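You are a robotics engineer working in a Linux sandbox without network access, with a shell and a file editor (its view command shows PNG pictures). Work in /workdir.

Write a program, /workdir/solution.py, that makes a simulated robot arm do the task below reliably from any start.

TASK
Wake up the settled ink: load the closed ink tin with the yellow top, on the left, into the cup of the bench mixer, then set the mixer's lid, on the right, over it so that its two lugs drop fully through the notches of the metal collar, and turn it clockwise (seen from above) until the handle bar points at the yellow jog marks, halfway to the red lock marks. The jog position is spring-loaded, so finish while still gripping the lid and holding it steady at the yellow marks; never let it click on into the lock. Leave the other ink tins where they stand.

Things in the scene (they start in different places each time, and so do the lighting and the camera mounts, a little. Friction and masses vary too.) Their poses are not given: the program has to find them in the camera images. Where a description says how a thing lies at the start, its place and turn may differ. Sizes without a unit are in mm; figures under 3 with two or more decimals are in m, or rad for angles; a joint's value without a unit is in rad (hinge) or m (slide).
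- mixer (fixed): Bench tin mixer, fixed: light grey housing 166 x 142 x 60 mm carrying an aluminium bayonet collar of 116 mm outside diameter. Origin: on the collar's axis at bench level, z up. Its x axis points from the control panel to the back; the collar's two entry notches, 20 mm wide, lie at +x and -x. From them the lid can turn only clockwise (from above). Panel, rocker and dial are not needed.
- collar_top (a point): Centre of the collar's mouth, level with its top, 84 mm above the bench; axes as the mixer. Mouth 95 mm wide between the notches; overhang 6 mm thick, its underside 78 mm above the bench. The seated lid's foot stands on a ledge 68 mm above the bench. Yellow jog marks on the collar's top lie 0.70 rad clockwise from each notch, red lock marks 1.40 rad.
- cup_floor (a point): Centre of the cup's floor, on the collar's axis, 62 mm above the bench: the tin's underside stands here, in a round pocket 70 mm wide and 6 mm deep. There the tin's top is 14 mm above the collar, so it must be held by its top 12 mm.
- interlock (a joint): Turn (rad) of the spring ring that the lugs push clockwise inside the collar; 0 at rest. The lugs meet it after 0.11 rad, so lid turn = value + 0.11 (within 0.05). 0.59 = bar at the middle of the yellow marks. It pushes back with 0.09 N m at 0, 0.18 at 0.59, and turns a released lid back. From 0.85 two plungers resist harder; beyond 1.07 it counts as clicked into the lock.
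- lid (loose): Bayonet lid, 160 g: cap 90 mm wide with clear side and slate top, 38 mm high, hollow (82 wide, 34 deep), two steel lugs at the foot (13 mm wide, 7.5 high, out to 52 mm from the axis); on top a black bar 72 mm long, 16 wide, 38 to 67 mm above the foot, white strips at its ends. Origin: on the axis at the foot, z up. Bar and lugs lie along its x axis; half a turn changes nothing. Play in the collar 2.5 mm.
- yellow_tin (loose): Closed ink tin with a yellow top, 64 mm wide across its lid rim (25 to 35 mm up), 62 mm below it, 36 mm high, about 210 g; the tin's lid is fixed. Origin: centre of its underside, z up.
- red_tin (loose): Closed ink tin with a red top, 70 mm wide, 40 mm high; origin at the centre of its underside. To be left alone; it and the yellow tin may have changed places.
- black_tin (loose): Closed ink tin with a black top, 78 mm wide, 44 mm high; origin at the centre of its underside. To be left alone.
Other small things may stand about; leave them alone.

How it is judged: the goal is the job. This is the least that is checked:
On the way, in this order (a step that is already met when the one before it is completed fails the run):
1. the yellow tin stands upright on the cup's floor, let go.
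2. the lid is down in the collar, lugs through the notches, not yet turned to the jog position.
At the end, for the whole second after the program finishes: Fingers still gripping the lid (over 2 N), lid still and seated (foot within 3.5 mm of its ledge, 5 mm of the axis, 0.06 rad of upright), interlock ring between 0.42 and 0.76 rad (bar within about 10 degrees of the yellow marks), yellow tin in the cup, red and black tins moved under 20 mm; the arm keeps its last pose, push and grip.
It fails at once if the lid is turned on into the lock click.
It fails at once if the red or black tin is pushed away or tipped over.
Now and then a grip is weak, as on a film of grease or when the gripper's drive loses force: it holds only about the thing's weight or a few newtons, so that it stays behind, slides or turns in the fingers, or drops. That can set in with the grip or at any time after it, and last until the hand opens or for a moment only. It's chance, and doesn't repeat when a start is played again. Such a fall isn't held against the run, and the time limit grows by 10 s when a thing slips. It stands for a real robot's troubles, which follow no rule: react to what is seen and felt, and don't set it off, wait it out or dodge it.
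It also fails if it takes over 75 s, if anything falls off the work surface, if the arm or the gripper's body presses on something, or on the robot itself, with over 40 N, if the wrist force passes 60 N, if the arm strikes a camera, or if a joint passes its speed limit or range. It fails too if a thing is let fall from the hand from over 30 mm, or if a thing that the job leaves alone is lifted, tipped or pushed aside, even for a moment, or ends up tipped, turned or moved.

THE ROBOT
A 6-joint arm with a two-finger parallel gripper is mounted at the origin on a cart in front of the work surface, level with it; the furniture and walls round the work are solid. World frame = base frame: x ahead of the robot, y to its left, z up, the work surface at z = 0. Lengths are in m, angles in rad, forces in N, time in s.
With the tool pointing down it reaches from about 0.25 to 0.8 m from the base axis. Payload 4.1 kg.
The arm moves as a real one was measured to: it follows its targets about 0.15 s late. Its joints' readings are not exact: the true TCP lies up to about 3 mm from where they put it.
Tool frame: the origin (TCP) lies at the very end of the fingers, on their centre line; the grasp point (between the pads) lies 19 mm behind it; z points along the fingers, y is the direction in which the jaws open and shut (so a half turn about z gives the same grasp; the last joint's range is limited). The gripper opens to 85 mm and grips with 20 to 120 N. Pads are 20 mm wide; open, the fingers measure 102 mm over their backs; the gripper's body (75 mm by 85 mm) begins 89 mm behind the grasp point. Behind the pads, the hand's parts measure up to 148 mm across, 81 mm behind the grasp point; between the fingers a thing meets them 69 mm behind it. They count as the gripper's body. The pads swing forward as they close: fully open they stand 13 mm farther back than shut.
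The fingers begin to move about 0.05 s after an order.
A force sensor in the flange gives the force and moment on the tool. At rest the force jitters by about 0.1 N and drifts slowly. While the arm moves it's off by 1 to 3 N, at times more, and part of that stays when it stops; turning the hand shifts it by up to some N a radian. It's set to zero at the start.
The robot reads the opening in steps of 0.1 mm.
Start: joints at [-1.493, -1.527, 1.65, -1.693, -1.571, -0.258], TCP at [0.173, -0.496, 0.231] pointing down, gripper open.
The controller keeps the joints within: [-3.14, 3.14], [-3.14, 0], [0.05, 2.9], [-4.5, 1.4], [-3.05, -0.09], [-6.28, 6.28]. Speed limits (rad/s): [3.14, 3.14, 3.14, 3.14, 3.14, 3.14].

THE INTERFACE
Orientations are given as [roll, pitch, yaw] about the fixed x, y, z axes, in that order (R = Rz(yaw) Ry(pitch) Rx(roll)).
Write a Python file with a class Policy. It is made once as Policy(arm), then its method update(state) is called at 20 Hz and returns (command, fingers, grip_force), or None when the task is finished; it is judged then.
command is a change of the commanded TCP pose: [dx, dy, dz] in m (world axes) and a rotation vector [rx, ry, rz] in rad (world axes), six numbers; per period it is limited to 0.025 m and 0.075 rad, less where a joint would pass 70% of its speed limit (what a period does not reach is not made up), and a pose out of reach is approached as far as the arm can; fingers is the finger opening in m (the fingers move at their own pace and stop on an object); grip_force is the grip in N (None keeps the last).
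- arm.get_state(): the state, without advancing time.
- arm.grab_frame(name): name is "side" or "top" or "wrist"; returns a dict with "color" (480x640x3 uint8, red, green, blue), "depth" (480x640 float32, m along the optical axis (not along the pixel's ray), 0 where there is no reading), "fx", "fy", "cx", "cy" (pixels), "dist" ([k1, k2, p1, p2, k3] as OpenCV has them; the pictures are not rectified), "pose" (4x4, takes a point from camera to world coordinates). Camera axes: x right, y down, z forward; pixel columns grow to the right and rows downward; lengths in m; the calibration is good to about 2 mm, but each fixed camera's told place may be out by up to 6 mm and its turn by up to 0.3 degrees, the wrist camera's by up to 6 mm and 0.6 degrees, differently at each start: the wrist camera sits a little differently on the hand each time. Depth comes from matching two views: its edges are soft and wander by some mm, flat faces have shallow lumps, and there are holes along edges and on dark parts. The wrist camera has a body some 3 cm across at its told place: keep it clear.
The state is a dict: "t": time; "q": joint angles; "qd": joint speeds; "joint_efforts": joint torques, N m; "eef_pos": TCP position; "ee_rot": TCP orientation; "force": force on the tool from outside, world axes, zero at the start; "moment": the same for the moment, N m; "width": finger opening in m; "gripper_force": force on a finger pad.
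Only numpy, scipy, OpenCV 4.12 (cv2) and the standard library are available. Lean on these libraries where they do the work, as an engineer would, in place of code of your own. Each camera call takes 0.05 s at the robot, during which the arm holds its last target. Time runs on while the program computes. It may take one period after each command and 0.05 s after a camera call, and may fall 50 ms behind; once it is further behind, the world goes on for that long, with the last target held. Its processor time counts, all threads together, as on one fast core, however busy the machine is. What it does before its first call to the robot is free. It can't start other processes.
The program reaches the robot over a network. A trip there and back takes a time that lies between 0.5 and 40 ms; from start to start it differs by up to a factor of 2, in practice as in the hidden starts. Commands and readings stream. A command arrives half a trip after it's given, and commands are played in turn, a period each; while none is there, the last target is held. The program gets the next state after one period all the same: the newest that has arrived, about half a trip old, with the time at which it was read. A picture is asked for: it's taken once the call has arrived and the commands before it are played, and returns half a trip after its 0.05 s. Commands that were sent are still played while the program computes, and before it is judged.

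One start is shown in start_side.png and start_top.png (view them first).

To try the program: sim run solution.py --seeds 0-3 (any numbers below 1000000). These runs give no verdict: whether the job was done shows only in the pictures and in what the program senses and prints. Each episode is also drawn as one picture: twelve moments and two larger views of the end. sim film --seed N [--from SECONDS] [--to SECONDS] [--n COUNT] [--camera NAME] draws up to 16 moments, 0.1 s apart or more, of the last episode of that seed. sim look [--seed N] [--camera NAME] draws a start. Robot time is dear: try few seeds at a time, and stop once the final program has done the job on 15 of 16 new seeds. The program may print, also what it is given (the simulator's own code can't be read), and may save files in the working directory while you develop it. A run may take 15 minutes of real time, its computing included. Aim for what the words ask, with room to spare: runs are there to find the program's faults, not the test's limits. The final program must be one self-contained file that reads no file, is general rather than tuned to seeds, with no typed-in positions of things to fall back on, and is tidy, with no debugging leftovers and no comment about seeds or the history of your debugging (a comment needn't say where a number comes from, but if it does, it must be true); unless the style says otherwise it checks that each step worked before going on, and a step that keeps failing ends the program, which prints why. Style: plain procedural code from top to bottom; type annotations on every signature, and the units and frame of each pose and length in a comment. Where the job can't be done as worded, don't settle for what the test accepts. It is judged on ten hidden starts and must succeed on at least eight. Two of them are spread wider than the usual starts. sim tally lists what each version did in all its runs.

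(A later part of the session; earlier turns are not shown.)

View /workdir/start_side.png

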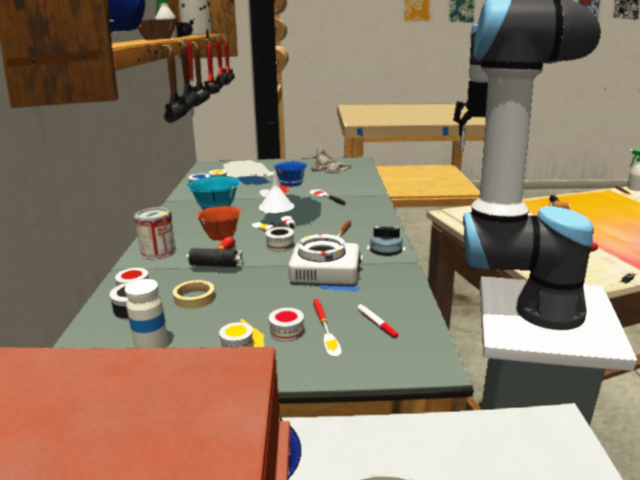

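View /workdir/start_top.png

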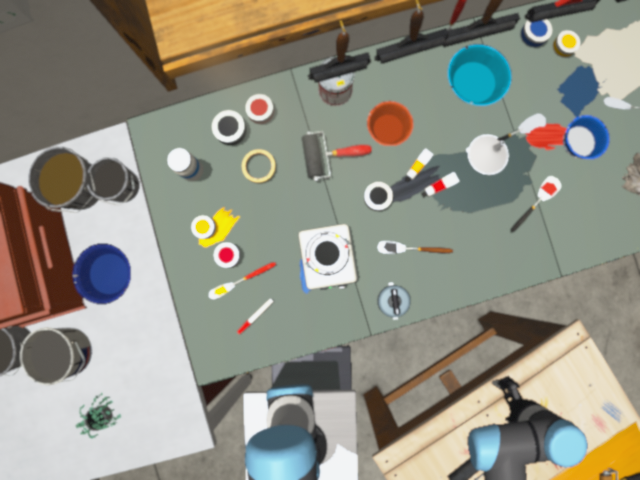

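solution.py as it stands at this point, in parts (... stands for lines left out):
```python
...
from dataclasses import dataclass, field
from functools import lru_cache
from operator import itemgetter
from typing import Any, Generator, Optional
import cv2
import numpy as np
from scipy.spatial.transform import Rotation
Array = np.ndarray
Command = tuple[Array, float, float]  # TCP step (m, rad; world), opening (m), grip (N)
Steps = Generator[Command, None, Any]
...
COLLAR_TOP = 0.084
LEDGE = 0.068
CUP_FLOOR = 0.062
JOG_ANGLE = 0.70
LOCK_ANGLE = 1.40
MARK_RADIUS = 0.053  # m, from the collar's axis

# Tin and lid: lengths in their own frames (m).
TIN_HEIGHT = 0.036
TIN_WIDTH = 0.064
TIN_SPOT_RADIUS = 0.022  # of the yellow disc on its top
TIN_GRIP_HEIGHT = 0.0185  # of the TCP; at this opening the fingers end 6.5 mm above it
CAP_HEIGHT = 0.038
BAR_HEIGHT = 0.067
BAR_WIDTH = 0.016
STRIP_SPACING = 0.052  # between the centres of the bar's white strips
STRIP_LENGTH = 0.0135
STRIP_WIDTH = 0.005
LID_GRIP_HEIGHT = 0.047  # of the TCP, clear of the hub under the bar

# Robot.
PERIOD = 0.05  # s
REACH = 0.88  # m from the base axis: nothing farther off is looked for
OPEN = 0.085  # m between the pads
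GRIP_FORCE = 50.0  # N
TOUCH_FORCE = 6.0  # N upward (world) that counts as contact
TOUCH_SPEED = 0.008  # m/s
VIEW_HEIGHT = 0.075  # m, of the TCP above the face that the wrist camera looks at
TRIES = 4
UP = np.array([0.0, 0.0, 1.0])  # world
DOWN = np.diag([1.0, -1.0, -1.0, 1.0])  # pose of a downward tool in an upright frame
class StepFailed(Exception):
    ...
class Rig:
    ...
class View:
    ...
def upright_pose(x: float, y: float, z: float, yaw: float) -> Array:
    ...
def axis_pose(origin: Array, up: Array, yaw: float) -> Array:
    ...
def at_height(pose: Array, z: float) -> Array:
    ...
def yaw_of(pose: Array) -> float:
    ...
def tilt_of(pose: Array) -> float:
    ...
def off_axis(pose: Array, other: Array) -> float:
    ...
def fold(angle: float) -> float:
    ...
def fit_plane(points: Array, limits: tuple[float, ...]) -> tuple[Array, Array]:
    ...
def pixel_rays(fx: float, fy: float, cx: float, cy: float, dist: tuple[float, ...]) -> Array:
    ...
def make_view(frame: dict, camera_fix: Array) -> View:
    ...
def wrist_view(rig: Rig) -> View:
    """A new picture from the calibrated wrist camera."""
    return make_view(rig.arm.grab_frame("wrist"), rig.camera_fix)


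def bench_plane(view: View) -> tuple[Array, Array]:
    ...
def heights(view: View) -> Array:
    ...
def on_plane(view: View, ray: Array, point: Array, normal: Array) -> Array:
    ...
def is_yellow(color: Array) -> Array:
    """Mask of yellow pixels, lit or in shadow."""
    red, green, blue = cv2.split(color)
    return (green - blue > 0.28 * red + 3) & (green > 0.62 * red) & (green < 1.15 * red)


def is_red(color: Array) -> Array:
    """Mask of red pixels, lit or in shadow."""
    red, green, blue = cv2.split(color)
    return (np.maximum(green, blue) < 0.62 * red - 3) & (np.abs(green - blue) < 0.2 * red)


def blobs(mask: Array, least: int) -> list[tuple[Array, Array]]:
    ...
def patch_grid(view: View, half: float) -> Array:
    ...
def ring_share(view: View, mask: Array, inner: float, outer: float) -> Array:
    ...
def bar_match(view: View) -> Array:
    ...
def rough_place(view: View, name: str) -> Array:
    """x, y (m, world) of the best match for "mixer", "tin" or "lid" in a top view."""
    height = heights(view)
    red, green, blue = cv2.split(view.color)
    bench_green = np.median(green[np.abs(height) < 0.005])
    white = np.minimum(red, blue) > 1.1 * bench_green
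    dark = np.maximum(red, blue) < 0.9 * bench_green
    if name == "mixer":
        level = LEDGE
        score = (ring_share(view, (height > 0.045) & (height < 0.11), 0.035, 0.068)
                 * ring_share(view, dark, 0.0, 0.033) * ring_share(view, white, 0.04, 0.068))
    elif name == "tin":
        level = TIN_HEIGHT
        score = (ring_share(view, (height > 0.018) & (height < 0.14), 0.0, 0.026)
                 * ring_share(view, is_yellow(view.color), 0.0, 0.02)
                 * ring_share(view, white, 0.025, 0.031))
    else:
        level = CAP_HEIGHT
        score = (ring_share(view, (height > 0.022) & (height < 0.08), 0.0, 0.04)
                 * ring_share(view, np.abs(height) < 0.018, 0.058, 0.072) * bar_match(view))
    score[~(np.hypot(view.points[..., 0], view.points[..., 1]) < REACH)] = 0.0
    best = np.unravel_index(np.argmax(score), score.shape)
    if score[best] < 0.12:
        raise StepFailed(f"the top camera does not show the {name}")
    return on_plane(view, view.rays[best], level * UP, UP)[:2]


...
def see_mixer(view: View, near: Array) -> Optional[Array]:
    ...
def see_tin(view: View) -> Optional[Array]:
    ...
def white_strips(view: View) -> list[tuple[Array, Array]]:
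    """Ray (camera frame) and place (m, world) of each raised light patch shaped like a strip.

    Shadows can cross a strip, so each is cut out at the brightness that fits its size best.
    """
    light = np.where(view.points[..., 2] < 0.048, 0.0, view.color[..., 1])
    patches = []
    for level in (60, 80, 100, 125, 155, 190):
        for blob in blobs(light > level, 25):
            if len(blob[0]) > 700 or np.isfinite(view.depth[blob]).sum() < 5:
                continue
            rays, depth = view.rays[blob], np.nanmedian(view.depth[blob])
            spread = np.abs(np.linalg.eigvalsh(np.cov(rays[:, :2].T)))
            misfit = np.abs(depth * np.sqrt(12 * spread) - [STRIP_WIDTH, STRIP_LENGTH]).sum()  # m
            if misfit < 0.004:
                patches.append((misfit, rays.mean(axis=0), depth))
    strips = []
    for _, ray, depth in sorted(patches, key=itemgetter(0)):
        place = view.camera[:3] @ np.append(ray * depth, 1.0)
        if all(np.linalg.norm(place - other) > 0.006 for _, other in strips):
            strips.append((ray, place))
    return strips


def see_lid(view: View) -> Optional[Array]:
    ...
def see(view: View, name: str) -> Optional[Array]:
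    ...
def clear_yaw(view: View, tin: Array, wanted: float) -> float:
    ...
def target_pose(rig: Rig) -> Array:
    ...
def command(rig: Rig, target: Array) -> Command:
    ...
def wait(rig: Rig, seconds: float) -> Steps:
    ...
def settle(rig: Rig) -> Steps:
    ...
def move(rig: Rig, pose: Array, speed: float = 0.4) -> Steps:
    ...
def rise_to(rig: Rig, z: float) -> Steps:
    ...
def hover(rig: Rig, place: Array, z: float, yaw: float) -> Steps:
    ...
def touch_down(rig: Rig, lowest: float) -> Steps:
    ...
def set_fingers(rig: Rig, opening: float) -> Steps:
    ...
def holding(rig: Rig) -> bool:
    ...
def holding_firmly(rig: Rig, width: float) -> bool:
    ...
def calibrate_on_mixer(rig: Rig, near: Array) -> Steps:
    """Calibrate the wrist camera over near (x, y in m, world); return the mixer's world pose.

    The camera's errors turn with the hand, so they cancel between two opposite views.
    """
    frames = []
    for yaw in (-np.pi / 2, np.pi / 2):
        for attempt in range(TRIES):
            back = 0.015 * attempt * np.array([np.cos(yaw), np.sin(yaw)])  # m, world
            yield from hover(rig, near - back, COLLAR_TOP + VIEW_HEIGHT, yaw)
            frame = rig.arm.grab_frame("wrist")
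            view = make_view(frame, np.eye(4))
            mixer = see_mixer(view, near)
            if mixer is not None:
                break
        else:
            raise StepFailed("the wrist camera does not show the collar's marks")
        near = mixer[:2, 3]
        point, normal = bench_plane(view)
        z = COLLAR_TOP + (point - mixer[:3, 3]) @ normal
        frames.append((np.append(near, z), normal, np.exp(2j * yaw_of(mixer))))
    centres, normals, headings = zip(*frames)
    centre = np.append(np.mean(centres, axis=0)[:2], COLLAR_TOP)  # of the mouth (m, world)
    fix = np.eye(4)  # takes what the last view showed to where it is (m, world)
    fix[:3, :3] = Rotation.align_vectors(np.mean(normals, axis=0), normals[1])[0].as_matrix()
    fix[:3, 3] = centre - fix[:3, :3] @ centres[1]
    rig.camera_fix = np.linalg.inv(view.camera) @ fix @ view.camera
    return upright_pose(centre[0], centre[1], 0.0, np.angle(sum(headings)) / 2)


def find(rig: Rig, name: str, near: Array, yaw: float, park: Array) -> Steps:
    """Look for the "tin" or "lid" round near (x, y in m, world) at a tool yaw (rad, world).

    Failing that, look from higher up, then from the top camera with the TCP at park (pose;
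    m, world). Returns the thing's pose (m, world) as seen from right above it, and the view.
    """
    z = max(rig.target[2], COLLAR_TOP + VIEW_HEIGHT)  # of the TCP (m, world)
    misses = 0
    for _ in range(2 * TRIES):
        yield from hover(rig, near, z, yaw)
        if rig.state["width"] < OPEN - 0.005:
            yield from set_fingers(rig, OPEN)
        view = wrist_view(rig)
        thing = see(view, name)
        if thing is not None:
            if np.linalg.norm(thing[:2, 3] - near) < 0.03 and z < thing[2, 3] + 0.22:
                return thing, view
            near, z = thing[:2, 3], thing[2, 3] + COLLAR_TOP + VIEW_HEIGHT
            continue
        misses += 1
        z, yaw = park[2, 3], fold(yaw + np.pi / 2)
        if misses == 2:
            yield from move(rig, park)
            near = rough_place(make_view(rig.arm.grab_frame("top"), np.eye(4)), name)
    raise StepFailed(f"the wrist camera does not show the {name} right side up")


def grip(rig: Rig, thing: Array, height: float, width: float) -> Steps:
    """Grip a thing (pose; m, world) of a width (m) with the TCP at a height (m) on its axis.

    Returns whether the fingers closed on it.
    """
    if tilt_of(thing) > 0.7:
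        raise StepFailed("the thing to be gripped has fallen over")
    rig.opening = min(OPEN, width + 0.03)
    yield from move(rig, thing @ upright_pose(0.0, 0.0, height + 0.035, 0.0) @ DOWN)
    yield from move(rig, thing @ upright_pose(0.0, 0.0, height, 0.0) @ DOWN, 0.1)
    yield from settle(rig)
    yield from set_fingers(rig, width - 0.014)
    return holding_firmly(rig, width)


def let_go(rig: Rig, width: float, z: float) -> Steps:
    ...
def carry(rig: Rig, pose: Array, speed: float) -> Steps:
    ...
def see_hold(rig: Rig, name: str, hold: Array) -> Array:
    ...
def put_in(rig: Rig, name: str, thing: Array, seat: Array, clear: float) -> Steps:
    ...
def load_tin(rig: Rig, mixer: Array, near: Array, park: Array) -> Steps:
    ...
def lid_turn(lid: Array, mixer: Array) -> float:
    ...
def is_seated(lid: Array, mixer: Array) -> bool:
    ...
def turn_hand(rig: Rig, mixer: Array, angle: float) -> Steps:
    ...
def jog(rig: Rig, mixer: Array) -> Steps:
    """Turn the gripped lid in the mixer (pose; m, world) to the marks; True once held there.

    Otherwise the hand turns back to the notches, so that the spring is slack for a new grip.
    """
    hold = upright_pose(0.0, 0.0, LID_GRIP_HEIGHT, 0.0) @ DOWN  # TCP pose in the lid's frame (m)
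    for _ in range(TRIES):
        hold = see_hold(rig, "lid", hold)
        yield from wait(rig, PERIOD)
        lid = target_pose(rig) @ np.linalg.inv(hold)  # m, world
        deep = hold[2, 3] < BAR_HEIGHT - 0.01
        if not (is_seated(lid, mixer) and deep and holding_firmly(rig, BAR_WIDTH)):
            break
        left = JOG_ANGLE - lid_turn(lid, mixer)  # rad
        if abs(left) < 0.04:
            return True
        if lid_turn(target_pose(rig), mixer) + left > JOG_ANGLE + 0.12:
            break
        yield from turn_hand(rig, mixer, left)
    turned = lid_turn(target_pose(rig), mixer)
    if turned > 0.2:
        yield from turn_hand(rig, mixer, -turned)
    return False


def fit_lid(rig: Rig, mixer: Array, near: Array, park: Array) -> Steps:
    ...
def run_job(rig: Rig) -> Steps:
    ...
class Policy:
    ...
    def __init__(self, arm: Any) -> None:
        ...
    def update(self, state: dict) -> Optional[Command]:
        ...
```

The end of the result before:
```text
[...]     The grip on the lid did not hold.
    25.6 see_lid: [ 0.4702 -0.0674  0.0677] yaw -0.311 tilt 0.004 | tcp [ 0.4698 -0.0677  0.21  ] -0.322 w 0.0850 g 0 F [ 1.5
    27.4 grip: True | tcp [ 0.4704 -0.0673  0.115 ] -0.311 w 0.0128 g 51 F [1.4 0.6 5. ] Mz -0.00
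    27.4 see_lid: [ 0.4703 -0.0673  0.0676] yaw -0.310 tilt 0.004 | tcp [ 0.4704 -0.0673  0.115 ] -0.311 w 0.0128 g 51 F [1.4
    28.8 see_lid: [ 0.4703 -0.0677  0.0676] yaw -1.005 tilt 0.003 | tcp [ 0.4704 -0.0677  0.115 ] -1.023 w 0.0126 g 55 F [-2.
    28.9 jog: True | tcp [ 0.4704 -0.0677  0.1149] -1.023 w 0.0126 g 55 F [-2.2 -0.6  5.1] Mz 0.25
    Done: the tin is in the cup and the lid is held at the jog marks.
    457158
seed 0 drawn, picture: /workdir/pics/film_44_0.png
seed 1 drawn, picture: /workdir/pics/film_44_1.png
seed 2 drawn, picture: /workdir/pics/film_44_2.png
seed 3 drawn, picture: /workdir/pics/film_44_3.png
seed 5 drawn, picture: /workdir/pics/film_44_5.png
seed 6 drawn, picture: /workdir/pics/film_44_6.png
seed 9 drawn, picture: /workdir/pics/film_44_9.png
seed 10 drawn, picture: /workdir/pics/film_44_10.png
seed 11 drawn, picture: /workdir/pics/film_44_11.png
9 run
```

```bash
cd /workdir; mkdir -p drop; cp d/r_{479631,464020,453841,468852,465903,481153}.pkl drop/; cat > t6.py <<'E'
import pickle,glob,cv2,numpy as np
import solution as S
o=[]
for k,ts in(('479631',(14.1,16.3,21.3)),('464020',(25.8,27.5,29.7)),('453841',(28,30.2,31)),('468852',(30.6,32.3,34.5))):
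    F=pickle.load(open(f'drop/r_{k}.pkl','rb'))[0];r_=[]
    for T in ts:
        n,t,f=min(F,key=lambda x:abs(x[1]-T))
        v=S.make_view(f,np.eye(4));im=f['color'][...,::-1].copy()
        for r,p in S.white_strips(v):
            cv2.circle(im,(int(r[0]*f['fx']+f['cx']),int(r[1]*f['fx']+f['cy'])),2,(0,0,255),-1)
        r_.append(im[60:420,80:560])
    o.append(np.vstack(r_))
cv2.imwrite('a.png',np.hstack(o))
E
python3 t6.py
```

View /workdir/a.png

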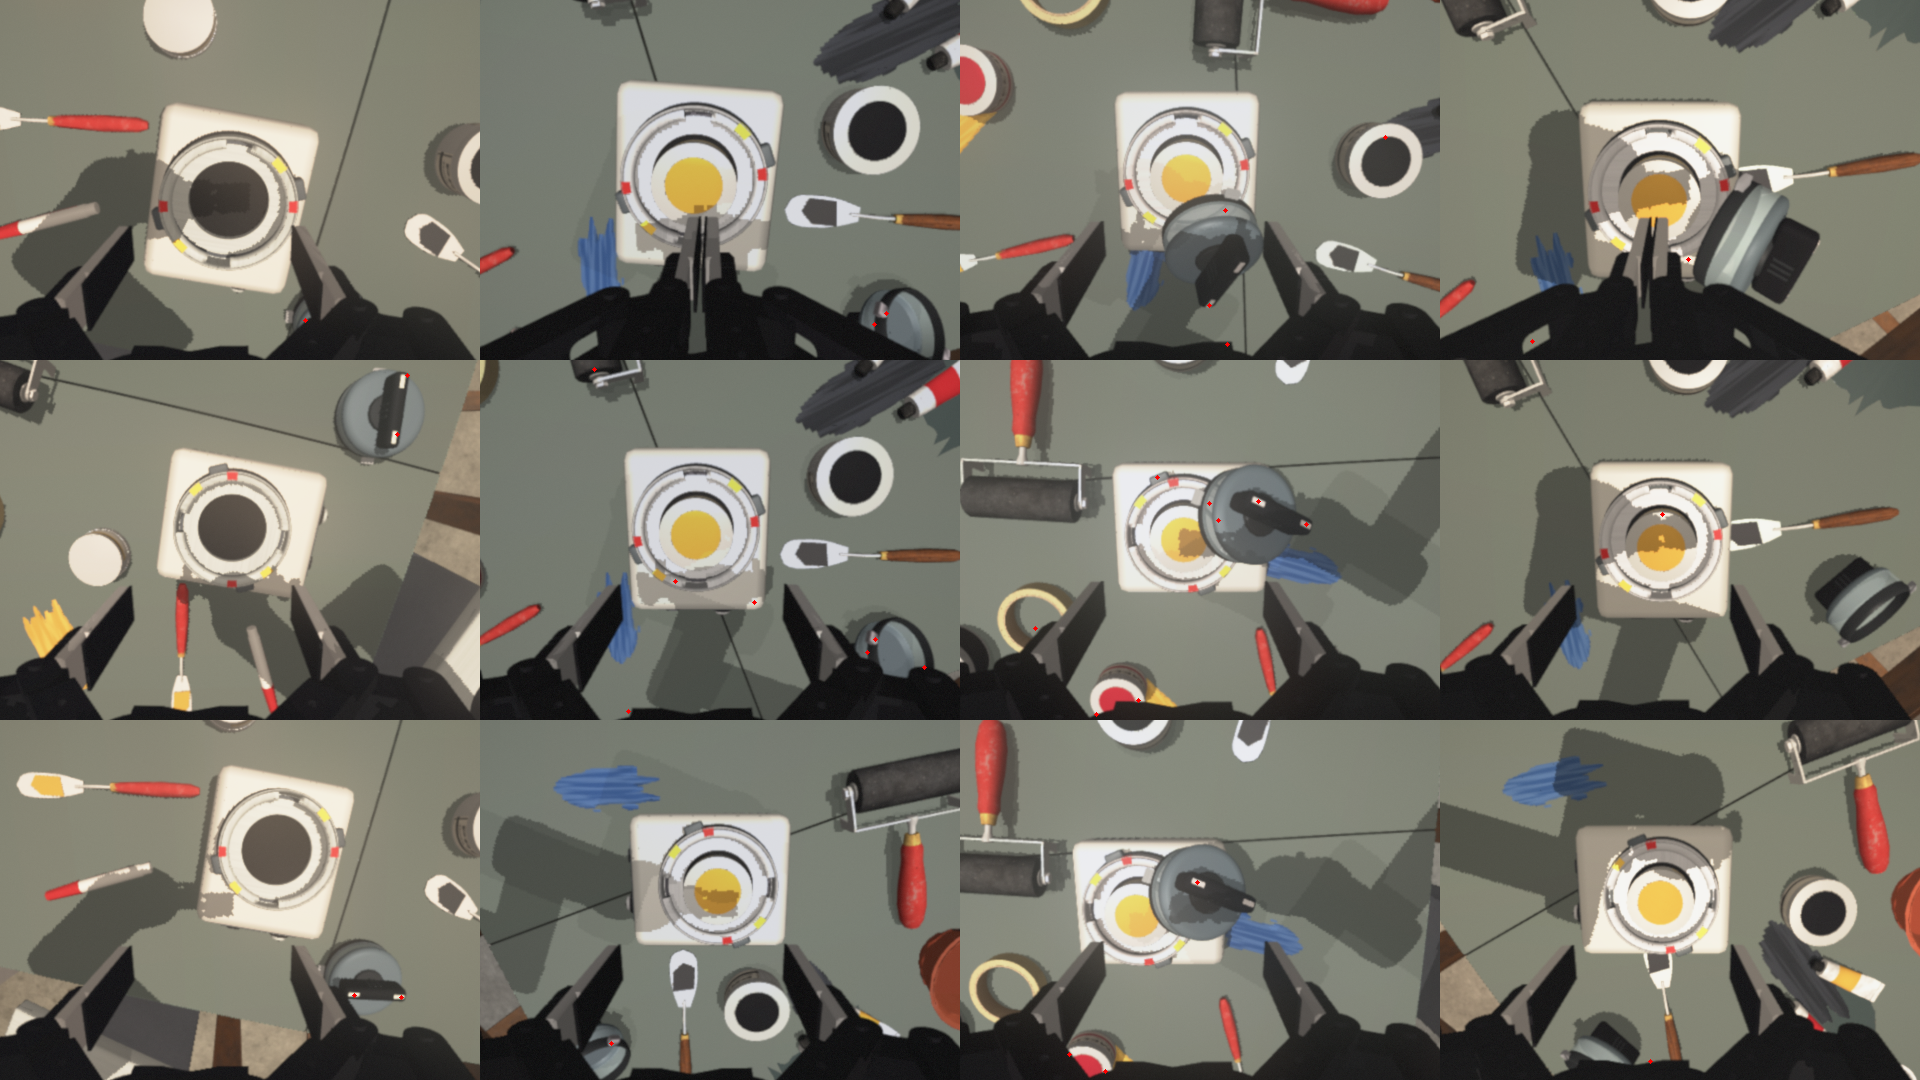

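```bash
cd /workdir; python3 - <<'E'
s=open('solution.py').read()
def rep(a,b):
    global s
    assert a in s,a
    s=s.replace(a,b)
rep("if misfit < 0.004:","if misfit < 0.0065:")
rep('''            if np.linalg.norm(thing[:2, 3] - near) < 0.03 and z < thing[2, 3] + 0.22:''','''            if np.linalg.norm(thing[:2, 3] - near) < 0.06 and z < thing[2, 3] + 0.22:''')
rep('''        misses += 1
        z, yaw = park[2, 3], fold(yaw + np.pi / 2)
        if misses == 2:
            yield from move(rig, park)
''','''        misses += 1
        if misses == TRIES:
            break
        z, yaw = park[2, 3], fold(yaw + np.pi / 2)
        if misses == 2:
            yield from move(rig, park)
''')
rep('the wrist camera does not show the {name} right side up','the {name} is not to be seen right side up; it may have tumbled over')
rep('does not show the {name}")','does not show the {name} right side up")')
rep("REACH = 0.88","REACH = 0.82")
rep("height + 0.035, 0.0)","height + 0.075, 0.0)")
rep("height, 0.0) @ DOWN, 0.1)","height, 0.0) @ DOWN, 0.15)")
rep('''        if abs(left) < 0.04:
''','''        if abs(left) < 0.04:
            print(f"Lid turned {JOG_ANGLE - left:.2f} rad, {1000 * off_axis(lid, mixer):.1f} mm "
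                  f"off the axis, foot {1000 * (lid[2, 3] - LEDGE):+.1f} mm from the ledge.")
''')
rep('''    frames = []
''','''    sightings = []  # mouth's centre (m, world), bench normal, doubled yaw as a unit complex
''')
rep("frames.append(","sightings.append(");rep("zip(*frames)","zip(*sightings)")
rep('''            frame = rig.arm.grab_frame("wrist")
            view = make_view(frame, np.eye(4))
''','''            view = wrist_view(rig)
''')
rep("A new picture from the calibrated wrist camera.","A new picture from the wrist camera, with its calibration so far.")
open('solution.py','w').write(s)
E
cat > t7.py <<'E'
import pickle,glob,time,cv2,numpy as np
import solution as S
np.set_printoptions(precision=3,suppress=True,linewidth=200)
for k in sorted(glob.glob('d/r_*')):
    F=pickle.load(open(k,'rb'))[0];o=[];L=[];R=[]
    for n,t,f in F[1:3]:
        v=S.make_view(f,np.eye(4));on=abs(S.heights(v)-.084)<.012
        for b in S.blobs(S.is_yellow(v.color),50):
            if on[b].mean()>.5:c=np.median(v.color[b],0);o.append('y%.2f/%.2f'%((c[1]-c[2])/c[0],c[1]/c[0]))
        for b in S.blobs(S.is_red(v.color),50):
            if on[b].mean()>.5:c=np.median(v.color[b],0);o.append('r%.2f'%(max(c[1:])/c[0]))
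    for n,t,f in F[1:]:
        if n!='wrist':continue
        v=S.make_view(f,np.eye(4));t0=time.time();p=S.see_lid(v);dt=time.time()-t0
        L.append('-' if p is None else '%.0f:%.3f,%.3f,%.2f'%(t,*p[:2,3],S.tilt_of(p)))
        for b in S.blobs(S.is_yellow(v.color)&(v.points[...,2]>.03),1000):
            R.append(2*np.sqrt(np.linalg.eigvalsh(np.cov(v.points[b].T))[1:]))
    R=np.array([r for r in R if abs(r-.022).max()<.008])
    print(k[4:10],*o,'| spot',R.min().round(4),R.max().round(4));print('     ',*L)
print(sorted(round(float(np.hypot(*S.rough_place(S.make_view(pickle.load(open(k,'rb'))['top'],np.eye(4)),'tin'))),2) for k in glob.glob('d/s_*')))
E
python3 t7.py
```

```text
453841 y0.47/1.00 y0.36/0.81 r0.48 r0.38 y0.52/0.98 y0.51/1.00 r0.43 r0.39 | spot 0.0177 0.0232
      3:0.439,-0.192,0.01 - - - - - 21:0.442,-0.191,0.01 - 28:0.593,-0.091,0.50 30:0.590,-0.090,0.51 31:0.590,-0.090,0.50
455112 y0.44/0.78 y0.55/1.00 r0.29 r0.34 y0.53/0.97 y0.44/0.77 r0.37 r0.29 | spot 0.021 0.0215
      - - - - - - - - - 24:0.440,-0.290,0.01 29:0.483,-0.050,0.01 34:0.483,-0.050,0.01 34:0.483,-0.050,0.01 35:0.485,-0.049,0.01
456240 y0.51/1.00 y0.47/0.82 r0.41 r0.29 y0.45/0.80 y0.56/1.01 r0.35 r0.35 | spot 0.0211 0.0214
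      - - - - - 17:0.431,-0.382,0.00 23:0.638,0.076,0.00 27:0.637,0.076,0.00 27:0.637,0.076,0.00 29:0.636,0.074,0.00
457158 y0.53/0.95 y0.52/0.94 r0.30 r0.32 y0.53/0.94 y0.52/0.93 r0.30 r0.27 | spot 0.0211 0.0214
      3:0.406,-0.207,0.01 - - - - - 20:0.402,-0.214,0.01 - 26:0.465,-0.068,0.01 27:0.465,-0.068,0.01 29:0.466,-0.065,0.01
464020 y0.55/1.00 y0.60/1.00 r0.39 r0.29 y0.48/0.92 y0.59/1.00 r0.36 r0.29 | spot 0.0212 0.0216
      3:0.436,-0.285,0.01 - - - - - 21:0.434,-0.285,0.01 - - -
465903 y0.53/0.98 y0.47/1.00 r0.33 r0.48 y0.54/0.94 y0.54/0.93 r0.31 r0.29 | spot 0.0212 0.0215
      3:0.430,-0.199,0.00 - - - - - - - - 27:0.426,-0.203,0.01 31:0.598,-0.112,0.00 36:0.597,-0.112,0.01 36:0.598,-0.112,0.00 37:0.599,-0.109,0.00
468852 y0.53/0.96 y0.44/0.77 r0.36 r0.29 y0.44/0.77 y0.51/0.98 r0.29 r0.37 | spot 0.0183 0.022
      - - - - - - 20:0.428,-0.393,0.01 - 26:0.427,-0.393,0.00 - - - -
479631 y0.52/0.96 y0.39/0.77 r0.38 r0.33 y0.42/0.76 y0.50/0.97 r0.37 r0.36 | spot 0.0212 0.0213
      - - - - - 16:0.422,-0.218,0.01 21:0.412,-0.219,0.02 23:0.422,-0.216,0.00 26:0.413,-0.219,0.01 28:0.422,-0.217,0.00 30:0.413,-0.220,0.01 32:0.422,-0.216,0.01
479855 y0.46/0.80 y0.51/0.96 r0.31 r0.33 y0.51/0.92 y0.46/0.80 r0.33 r0.31 | spot 0.021 0.0215
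      3:0.454,-0.257,0.01 - - - - - - - - - - 31:0.448,-0.258,0.00 35:0.591,-0.081,0.01 40:0.592,-0.082,0.01 40:0.592,-0.082,0.01 41:0.593,-0.080,0.01
480951 y0.55/1.00 y0.45/0.78 r0.36 r0.30 y0.45/0.79 y0.55/0.97 r0.32 r0.29 | spot 0.021 0.0214
      - - - - - - - - - 25:0.427,-0.263,0.01 30:0.593,-0.017,0.01 34:0.593,-0.017,0.01 34:0.593,-0.017,0.01 36:0.595,-0.018,0.01
481153 y0.45/0.80 y0.45/0.79 r0.45 r0.33 y0.45/0.80 y0.46/0.79 r0.52 r0.33 | spot 0.0209 0.0216
      - - - 13:0.474,-0.259,0.00 15:0.474,-0.259,0.00 16:0.473,-0.259,0.00 - - - 27:0.472,-0.257,0.00 32:0.457,-0.046,0.01 36:0.457,-0.047,0.01 36:0.457,-0.047,0.01 37:0.458,-0.046,0.01
481821 y0.53/1.01 y0.55/0.99 r0.39 r0.34 y0.53/1.01 y0.54/1.01 r0.39 r0.38 | spot 0.0209 0.0216
      3:0.452,-0.244,0.00 - - - - - 21:0.450,-0.241,0.01 - - 29:0.421,-0.262,0.01 30:0.421,-0.261,0.01 36:0.612,-0.125,0.01 40:0.612,-0.125,0.00 40:0.611,-0.126,0.00 42:0.612,-0.126,0.00
[0.56, 0.57, 0.58, 0.58, 0.6, 0.61, 0.62, 0.63, 0.63, 0.63, 0.64, 0.65, 0.65, 0.65, 0.67, 0.7, 0.7, 0.71, 0.71, 0.72]
```

```bash
cd /workdir; sed -i 's/green - blue > 0.28 \* red/green - blue > 0.24 * red/; s/blue) < 0.62 \* red - 3/blue) < 0.68 * red - 3/; s/TIN_SPOT_RADIUS = 0.022/TIN_SPOT_RADIUS = 0.021/; s/REACH = 0.82/REACH = 0.85/' solution.py; sed -n '/^# -* steps of the job/,$p' solution.py; sim run solution.py --seeds 100-115
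```

```text
# ---------------------------------------------------------------- steps of the job

def calibrate_on_mixer(rig: Rig, near: Array) -> Steps:
    """Calibrate the wrist camera over near (x, y in m, world); return the mixer's world pose.

    The camera's errors turn with the hand, so they cancel between two opposite views.
    """
    sightings = []  # mouth's centre (m, world), bench normal, doubled yaw as a unit complex
    for yaw in (-np.pi / 2, np.pi / 2):
        for attempt in range(TRIES):
            back = 0.015 * attempt * np.array([np.cos(yaw), np.sin(yaw)])  # m, world
            yield from hover(rig, near - back, COLLAR_TOP + VIEW_HEIGHT, yaw)
            view = wrist_view(rig)
            mixer = see_mixer(view, near)
            if mixer is not None:
                break
        else:
            raise StepFailed("the wrist camera does not show the collar's marks")
        near = mixer[:2, 3]
        point, normal = bench_plane(view)
        z = COLLAR_TOP + (point - mixer[:3, 3]) @ normal
        sightings.append((np.append(near, z), normal, np.exp(2j * yaw_of(mixer))))
    centres, normals, headings = zip(*sightings)
    centre = np.append(np.mean(centres, axis=0)[:2], COLLAR_TOP)  # of the mouth (m, world)
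    fix = np.eye(4)  # takes what the last view showed to where it is (m, world)
    fix[:3, :3] = Rotation.align_vectors(np.mean(normals, axis=0), normals[1])[0].as_matrix()
    fix[:3, 3] = centre - fix[:3, :3] @ centres[1]
    rig.camera_fix = np.linalg.inv(view.camera) @ fix @ view.camera
    return upright_pose(centre[0], centre[1], 0.0, np.angle(sum(headings)) / 2)


def find(rig: Rig, name: str, near: Array, yaw: float, park: Array) -> Steps:
    """Look for the "tin" or "lid" round near (x, y in m, world) at a tool yaw (rad, world).

    Failing that, look from higher up, then from the top camera with the TCP at park (pose;
    m, world). Returns the thing's pose (m, world) as seen from right above it, and the view.
    """
    z = max(rig.target[2], COLLAR_TOP + VIEW_HEIGHT)  # of the TCP (m, world)
    misses = 0
    for _ in range(2 * TRIES):
        yield from hover(rig, near, z, yaw)
        if rig.state["width"] < OPEN - 0.005:
            yield from set_fingers(rig, OPEN)
        view = wrist_view(rig)
        thing = see(view, name)
        if thing is not None:
            if np.linalg.norm(thing[:2, 3] - near) < 0.06 and z < thing[2, 3] + 0.22:
                return thing, view
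            near, z = thing[:2, 3], thing[2, 3] + COLLAR_TOP + VIEW_HEIGHT
            continue
        misses += 1
        if misses == TRIES:
            break
        z, yaw = park[2, 3], fold(yaw + np.pi / 2)
        if misses == 2:
            yield from move(rig, park)
            near = rough_place(make_view(rig.arm.grab_frame("top"), np.eye(4)), name)
    raise StepFailed(f"the {name} is not to be seen right side up; it may have tumbled over")


def grip(rig: Rig, thing: Array, height: float, width: float) -> Steps:
    """Grip a thing (pose; m, world) of a width (m) with the TCP at a height (m) on its axis.

    Returns whether the fingers closed on it.
    """
    if tilt_of(thing) > 0.7:
        raise StepFailed("the thing to be gripped has fallen over")
    rig.opening = min(OPEN, width + 0.03)
    yield from move(rig, thing @ upright_pose(0.0, 0.0, height + 0.075, 0.0) @ DOWN)
    yield from move(rig, thing @ upright_pose(0.0, 0.0, height, 0.0) @ DOWN, 0.15)
    yield from settle(rig)
    yield from set_fingers(rig, width - 0.014)
    return holding_firmly(rig, width)


def let_go(rig: Rig, width: float, z: float) -> Steps:
    """Open the fingers round a thing of a width (m) and rise to TCP height z (m, world)."""
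    yield from set_fingers(rig, max(width, rig.state["width"]) + 0.012)
    yield from rise_to(rig, z)
    rig.opening = OPEN


def carry(rig: Rig, pose: Array, speed: float) -> Steps:
    """Take what is held to a TCP pose (m, world) at a speed (m/s); stop once it is lost."""
    if holding(rig):
        for order in move(rig, pose, speed):
            yield order
            if not holding(rig):
                return


def see_hold(rig: Rig, name: str, hold: Array) -> Array:
    """The TCP's pose in the held thing's frame (m) as seen now; hold, the last known, if hidden."""
    seen = see(wrist_view(rig), name)
    expected = target_pose(rig) @ np.linalg.inv(hold)  # the thing's pose (m, world)
    if seen is None or np.linalg.norm(seen[:3, 3] - expected[:3, 3]) > 0.035:
        return hold
    yaw = yaw_of(expected)
    if name == "lid":
        yaw += fold(yaw_of(seen) - yaw)
    up = seen[:3, 2] if tilt_of(seen) > 0.03 else UP
    top = TIN_HEIGHT if name == "tin" else BAR_HEIGHT
    thing = axis_pose(seen[:3, 3] + top * (seen[:3, 2] - up), up, yaw)  # m, world
    return np.linalg.inv(thing) @ target_pose(rig)


def put_in(rig: Rig, name: str, thing: Array, seat: Array, clear: float) -> Steps:
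    """Take the gripped thing to its seat (poses; m, world), by way of height clear (m, world).

    If it catches on a rim, it is tried a little to each side. Returns False if it was lost.
    """
    hold = np.linalg.inv(thing) @ target_pose(rig)  # TCP pose in the thing's frame (m)
    yield from carry(rig, at_height(thing, max(clear, thing[2, 3] + 0.03)) @ hold, 0.3)
    for x, y in ((0.0, 0.0), (0.0, 0.0), (0.002, 0.0), (-0.002, 0.0), (0.0, 0.002), (0.0, -0.002)):
        goal = seat @ upright_pose(x, y, 0.0, 0.0)  # m, world; x, y: m in the seat's frame
        yield from carry(rig, at_height(goal, clear) @ hold, 0.3)
        yield from settle(rig)
        hold = see_hold(rig, name, hold)
        yield from wait(rig, 0.1)
        if not holding(rig):
            return False
        yield from carry(rig, at_height(goal, clear) @ hold, 0.1)
        yield from carry(rig, at_height(goal, seat[2, 3] + 0.02) @ hold, 0.05)
        yield from touch_down(rig, (goal @ hold)[2, 3] - 0.004)
        hold = see_hold(rig, name, hold)
        if not holding(rig):
            return False
        if (target_pose(rig) @ np.linalg.inv(hold))[2, 3] < seat[2, 3] + 0.0025:
            return True
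    raise StepFailed(f"the {name} keeps catching on the mixer")


def load_tin(rig: Rig, mixer: Array, near: Array, park: Array) -> Steps:
    """Stand the tin from near (x, y) in the cup of the mixer (all m, world; park: see find)."""
    yaw = 0.5  # of the tool (rad, world)
    for attempt in range(TRIES + 1):
        tin, view = yield from find(rig, "tin", near, yaw, park)
        if (off_axis(tin, mixer) < 0.006 and abs(tin[2, 3] - CUP_FLOOR) < 0.003
                and tilt_of(tin) < 0.06):
            return
        if attempt == TRIES:
            break
        yaw = clear_yaw(view, tin, yaw)
        tin = axis_pose(tin[:3, 3], tin[:3, 2] if tilt_of(tin) > 0.04 else UP, yaw)
        seat = upright_pose(mixer[0, 3], mixer[1, 3], CUP_FLOOR, yaw)
        held = yield from grip(rig, tin, TIN_GRIP_HEIGHT, TIN_WIDTH)
        if held:
            held = yield from put_in(rig, "tin", tin, seat, COLLAR_TOP + 0.018)
        if not held:
            print("The grip on the tin did not hold.")
        yield from let_go(rig, TIN_WIDTH, CUP_FLOOR + TIN_HEIGHT + VIEW_HEIGHT)
        near = rig.target[:2]
    raise StepFailed("the yellow tin does not come to stand in the cup")


def lid_turn(lid: Array, mixer: Array) -> float:
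    """How far (rad) the lid is turned clockwise from the notches (poses; m, world)."""
    return fold(yaw_of(mixer) - yaw_of(lid))


def is_seated(lid: Array, mixer: Array) -> bool:
    """Whether the lid stands on the ledge in the mixer's collar (poses; m, world)."""
    return off_axis(lid, mixer) < 0.005 and abs(lid[2, 3] - LEDGE) < 0.003 and tilt_of(lid) < 0.05


def turn_hand(rig: Rig, mixer: Array, angle: float) -> Steps:
    """Turn the hand clockwise by angle (rad) about the axis of the mixer (pose; m, world)."""
    start = np.linalg.inv(mixer) @ target_pose(rig)  # TCP pose in the mixer's frame (m)
    yield from move(rig, mixer @ upright_pose(0.0, 0.0, 0.0, -angle) @ start)
    yield from wait(rig, 0.4)


def jog(rig: Rig, mixer: Array) -> Steps:
    """Turn the gripped lid in the mixer (pose; m, world) to the marks; True once held there.

    Otherwise the hand turns back to the notches, so that the spring is slack for a new grip.
    """
    hold = upright_pose(0.0, 0.0, LID_GRIP_HEIGHT, 0.0) @ DOWN  # TCP pose in the lid's frame (m)
    for _ in range(TRIES):
        hold = see_hold(rig, "lid", hold)
        yield from wait(rig, PERIOD)
        lid = target_pose(rig) @ np.linalg.inv(hold)  # m, world
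        deep = hold[2, 3] < BAR_HEIGHT - 0.01
        if not (is_seated(lid, mixer) and deep and holding_firmly(rig, BAR_WIDTH)):
            break
        left = JOG_ANGLE - lid_turn(lid, mixer)  # rad
        if abs(left) < 0.04:
            print(f"Lid turned {JOG_ANGLE - left:.2f} rad, {1000 * off_axis(lid, mixer):.1f} mm "
                  f"off the axis, foot {1000 * (lid[2, 3] - LEDGE):+.1f} mm from the ledge.")
            return True
        if lid_turn(target_pose(rig), mixer) + left > JOG_ANGLE + 0.12:
            break
        yield from turn_hand(rig, mixer, left)
    turned = lid_turn(target_pose(rig), mixer)
    if turned > 0.2:
        yield from turn_hand(rig, mixer, -turned)
    return False


def fit_lid(rig: Rig, mixer: Array, near: Array, park: Array) -> Steps:
    """Seat the lid from near (x, y) in the mixer and jog it (all m, world; park: see find)."""
    seat = at_height(mixer, LEDGE)
    for _ in range(TRIES):
        lid, _ = yield from find(rig, "lid", near, yaw_of(mixer), park)
        held = yield from grip(rig, lid, LID_GRIP_HEIGHT, BAR_WIDTH)
        if held and not is_seated(lid, mixer):
            held = yield from put_in(rig, "lid", lid, seat, CUP_FLOOR + TIN_HEIGHT + 0.022)
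        if held and (yield from jog(rig, mixer)):
            return
        print("The grip on the lid did not hold.")
        yield from let_go(rig, BAR_WIDTH, LEDGE + BAR_HEIGHT + VIEW_HEIGHT)
        near = rig.target[:2]
    raise StepFailed("the lid does not stay seated and held at the jog marks")


def run_job(rig: Rig) -> Steps:
    """The whole job."""
    park = target_pose(rig)  # TCP pose (m, world) that leaves the top camera's view free
    try:
        top = make_view(rig.arm.grab_frame("top"), np.eye(4))
        near = {name: rough_place(top, name) for name in ("mixer", "tin", "lid")}
        mixer = yield from calibrate_on_mixer(rig, near["mixer"])
        yield from load_tin(rig, mixer, near["tin"], park)
        yield from fit_lid(rig, mixer, near["lid"], park)
        print("Done: the tin is in the cup and the lid is held at the jog marks.")
    except StepFailed as failure:
        print(f"Stopped: {failure}.")


class Policy:
    """Hands the commands of run_job() to the robot, one a period."""

    def __init__(self, arm: Any) -> None:
        cv2.setNumThreads(1)
        state = arm.get_state()
        self.rig = Rig(arm, state, np.concatenate([state["eef_pos"], state["ee_rot"]]))
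        self.steps = run_job(self.rig)

    def update(self, state: dict) -> Optional[Command]:
        self.rig.state = state
        return next(self.steps, None)
seed 100: ran (32.68 s, 0.28 s of it while the program computed)
  peaks (forces smoothed over 0.04 s; joint_speed as a share of its limit): {'wrist_N': 13.22, 'joint_speed': 0.58}
  printed:
    Lid turned 0.70 rad, 0.1 mm off the axis, foot +0.4 mm from the ledge.
    Done: the tin is in the cup and the lid is held at the jog marks.
seed 101: ran (33.0 s, 0.26 s of it while the program computed)
  peaks (forces smoothed over 0.04 s; joint_speed as a share of its limit): {'wrist_N': 14.33, 'joint_speed': 0.56}
  printed:
    Lid turned 0.69 rad, 0.3 mm off the axis, foot +0.6 mm from the ledge.
    Done: the tin is in the cup and the lid is held at the jog marks.
seed 102: ran (32.48 s, 0.23 s of it while the program computed)
  peaks (forces smoothed over 0.04 s; joint_speed as a share of its limit): {'wrist_N': 17.78, 'joint_speed': 0.62}
  printed:
    Lid turned 0.70 rad, 0.2 mm off the axis, foot -0.2 mm from the ledge.
    Done: the tin is in the cup and the lid is held at the jog marks.
seed 103: ran (32.86 s, 0.25 s of it while the program computed)
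  peaks (forces smoothed over 0.04 s; joint_speed as a share of its limit): {'wrist_N': 16.63, 'joint_speed': 0.61}
  printed:
    Lid turned 0.70 rad, 0.1 mm off the axis, foot +0.0 mm from the ledge.
    Done: the tin is in the cup and the lid is held at the jog marks.
seed 104: ran (33.48 s, 0.19 s of it while the program computed)
  peaks (forces smoothed over 0.04 s; joint_speed as a share of its limit): {'wrist_N': 12.31, 'joint_speed': 0.59}
  printed:
    Lid turned 0.69 rad, 0.5 mm off the axis, foot -0.5 mm from the ledge.
    Done: the tin is in the cup and the lid is held at the jog marks.
seed 105: ran (33.98 s, 0.23 s of it while the program computed)
  peaks (forces smoothed over 0.04 s; joint_speed as a share of its limit): {'wrist_N': 14.52, 'joint_speed': 0.52}
  printed:
    Lid turned 0.70 rad, 0.7 mm off the axis, foot -0.6 mm from the ledge.
    Done: the tin is in the cup and the lid is held at the jog marks.
seed 106: ran (33.3 s, 0.24 s of it while the program computed)
  peaks (forces smoothed over 0.04 s; joint_speed as a share of its limit): {'wrist_N': 14.56, 'joint_speed': 0.61}
  printed:
    Lid turned 0.69 rad, 0.2 mm off the axis, foot -0.5 mm from the ledge.
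    Done: the tin is in the cup and the lid is held at the jog marks.
seed 107: ran (33.2 s, 0.23 s of it while the program computed)
  peaks (forces smoothed over 0.04 s; joint_speed as a share of its limit): {'wrist_N': 12.4, 'joint_speed': 0.49}
  printed:
    Lid turned 0.69 rad, 0.2 mm off the axis, foot +0.3 mm from the ledge.
    Done: the tin is in the cup and the lid is held at the jog marks.
seed 108: ran (33.33 s, 0.17 s of it while the program computed)
  peaks (forces smoothed over 0.04 s; joint_speed as a share of its limit): {'wrist_N': 15.69, 'joint_speed': 0.57}
  printed:
    Lid turned 0.69 rad, 0.3 mm off the axis, foot +0.2 mm from the ledge.
    Done: the tin is in the cup and the lid is held at the jog marks.
seed 109: ran (33.78 s, 0.27 s of it while the program computed)
  peaks (forces smoothed over 0.04 s; joint_speed as a share of its limit): {'wrist_N': 13.98, 'joint_speed': 0.58}
  printed:
    Lid turned 0.69 rad, 0.2 mm off the axis, foot +0.0 mm from the ledge.
    Done: the tin is in the cup and the lid is held at the jog marks.
seed 110: ran (33.1 s, 0.21 s of it while the program computed)
  peaks (forces smoothed over 0.04 s; joint_speed as a share of its limit): {'wrist_N': 13.61, 'joint_speed': 0.55}
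  printed:
    Lid turned 0.69 rad, 0.2 mm off the axis, foot +0.3 mm from the ledge.
    Done: the tin is in the cup and the lid is held at the jog marks.
seed 111: ran (33.57 s, 0.21 s of it while the program computed)
  peaks (forces smoothed over 0.04 s; joint_speed as a share of its limit): {'wrist_N': 18.3, 'joint_speed': 0.56}
  printed:
    Lid turned 0.69 rad, 0.2 mm off the axis, foot +0.4 mm from the ledge.
    Done: the tin is in the cup and the lid is held at the jog marks.
seed 112: ran (32.37 s, 0.18 s of it while the program computed)
  peaks (forces smoothed over 0.04 s; joint_speed as a share of its limit): {'wrist_N': 17.0, 'joint_speed': 0.58}
  printed:
    Lid turned 0.69 rad, 0.3 mm off the axis, foot -0.1 mm from the ledge.
    Done: the tin is in the cup and the lid is held at the jog marks.
seed 113: ran (33.41 s, 0.22 s of it while the program computed)
  peaks (forces smoothed over 0.04 s; joint_speed as a share of its limit): {'wrist_N': 14.24, 'joint_speed': 0.56}
  printed:
    Lid turned 0.70 rad, 0.2 mm off the axis, foot -0.6 mm from the ledge.
    Done: the tin is in the cup and the lid is held at the jog marks.
seed 114: ran (35.41 s, 0.2 s of it while the program computed)
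  peaks (forces smoothed over 0.04 s; joint_speed as a share of its limit): {'wrist_N': 12.24, 'joint_speed': 0.48}
  printed:
    Lid turned 0.69 rad, 0.5 mm off the axis, foot -1.1 mm from the ledge.
    Done: the tin is in the cup and the lid is held at the jog marks.
seed 115: ran (31.9 s, 0.22 s of it while the program computed)
  peaks (forces smoothed over 0.04 s; joint_speed as a share of its limit): {'wrist_N': 14.09, 'joint_speed': 0.58}
  printed:
    Lid turned 0.70 rad, 0.3 mm off the axis, foot +0.8 mm from the ledge.
    Done: the tin is in the cup and the lid is held at the jog marks.
seed 100 drawn, picture: /workdir/pics/film_60_100.png
seed 101 drawn, picture: /workdir/pics/film_60_101.png
seed 102 drawn, picture: /workdir/pics/film_60_102.png
seed 103 drawn, picture: /workdir/pics/film_60_103.png
seed 104 drawn, picture: /workdir/pics/film_60_104.png
seed 105 drawn, picture: /workdir/pics/film_60_105.png
seed 106 drawn, picture: /workdir/pics/film_60_106.png
seed 107 drawn, picture: /workdir/pics/film_60_107.png
seed 108 drawn, picture: /workdir/pics/film_60_108.png
seed 109 drawn, picture: /workdir/pics/film_60_109.png
seed 110 drawn, picture: /workdir/pics/film_60_110.png
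seed 111 drawn, picture: /workdir/pics/film_60_111.png
seed 112 drawn, picture: /workdir/pics/film_60_112.png
seed 113 drawn, picture: /workdir/pics/film_60_113.png
seed 114 drawn, picture: /workdir/pics/film_60_114.png
seed 115 drawn, picture: /workdir/pics/film_60_115.png
16 run
```

```bash
cd /workdir; python3 - <<'E'
import cv2,numpy as np
W=[];T=[]
for s in range(100,116):
    im=cv2.imread(f'pics/film_60_{s}.png')
    w=im[780:1030,165:425].copy();cv2.putText(w,str(s),(3,18),0,.6,(0,255,255),2)
    W.append(np.hstack([w,im[740:1020,730:1040][:250]]))
cv2.imwrite('a.png',np.vstack([np.hstack(W[i:i+4]) for i in range(0,16,4)]))
E
sim tally | tail -40; grep -nE "open\(|pickle|seed" solution.py; awk 'length>100' solution.py; wc -l solution.py
```

View /workdir/a.png

```text
version 1, cap.py: 6 runs, on seeds 0-5; peak wrist force 0 N, highest fall 0 mm, largest shift of a thing to be left alone 0 mm
version 2, cap2.py: 1 runs, on seeds 0; peak wrist force 16 N, highest fall 0 mm, largest shift of a thing to be left alone 0 mm
version 3, dbg.py: 2 runs, on seeds 0-1; peak wrist force 17 N, highest fall 0 mm, largest shift of a thing to be left alone 0 mm
version 4, dbg.py: 2 runs, on seeds 0-1; peak wrist force 16 N, highest fall 0 mm, largest shift of a thing to be left alone 0 mm
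version 5, cap.py: 14 runs, on seeds 6-19; peak wrist force 0 N, highest fall 0 mm, largest shift of a thing to be left alone 0 mm
version 6, dbg.py: 10 runs, on seeds 2-11; peak wrist force 20 N, highest fall 77 mm, largest shift of a thing to be left alone 0 mm
version 7, dbg2.py: 9 runs, on seeds 0-3,5-6,9-11; peak wrist force 20 N, highest fall 73 mm, largest shift of a thing to be left alone 0 mm
version 8, solution.py as it stands: 16 runs, on seeds 100-115; peak wrist force 18 N, highest fall 0 mm, largest shift of a thing to be left alone 0 mm
723 solution.py
```

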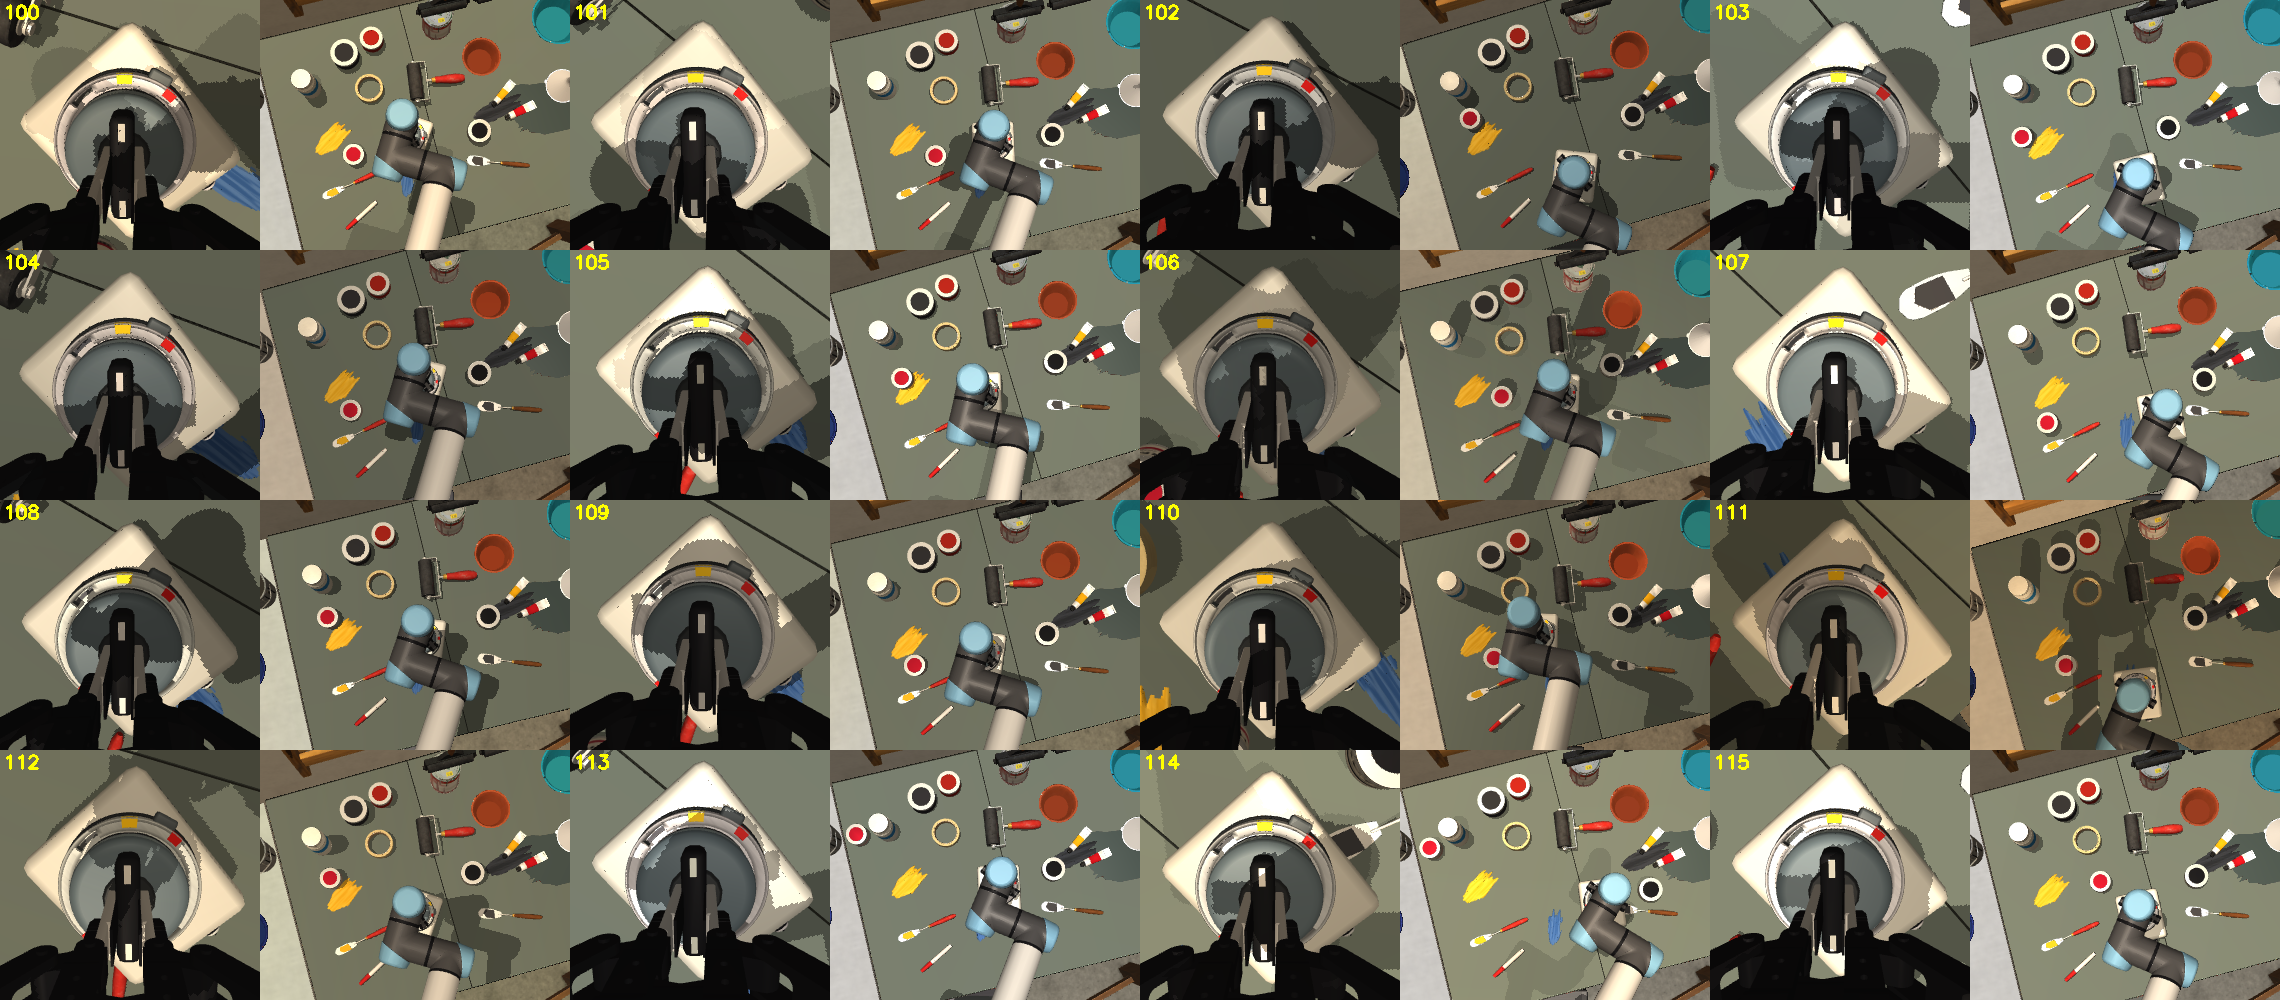

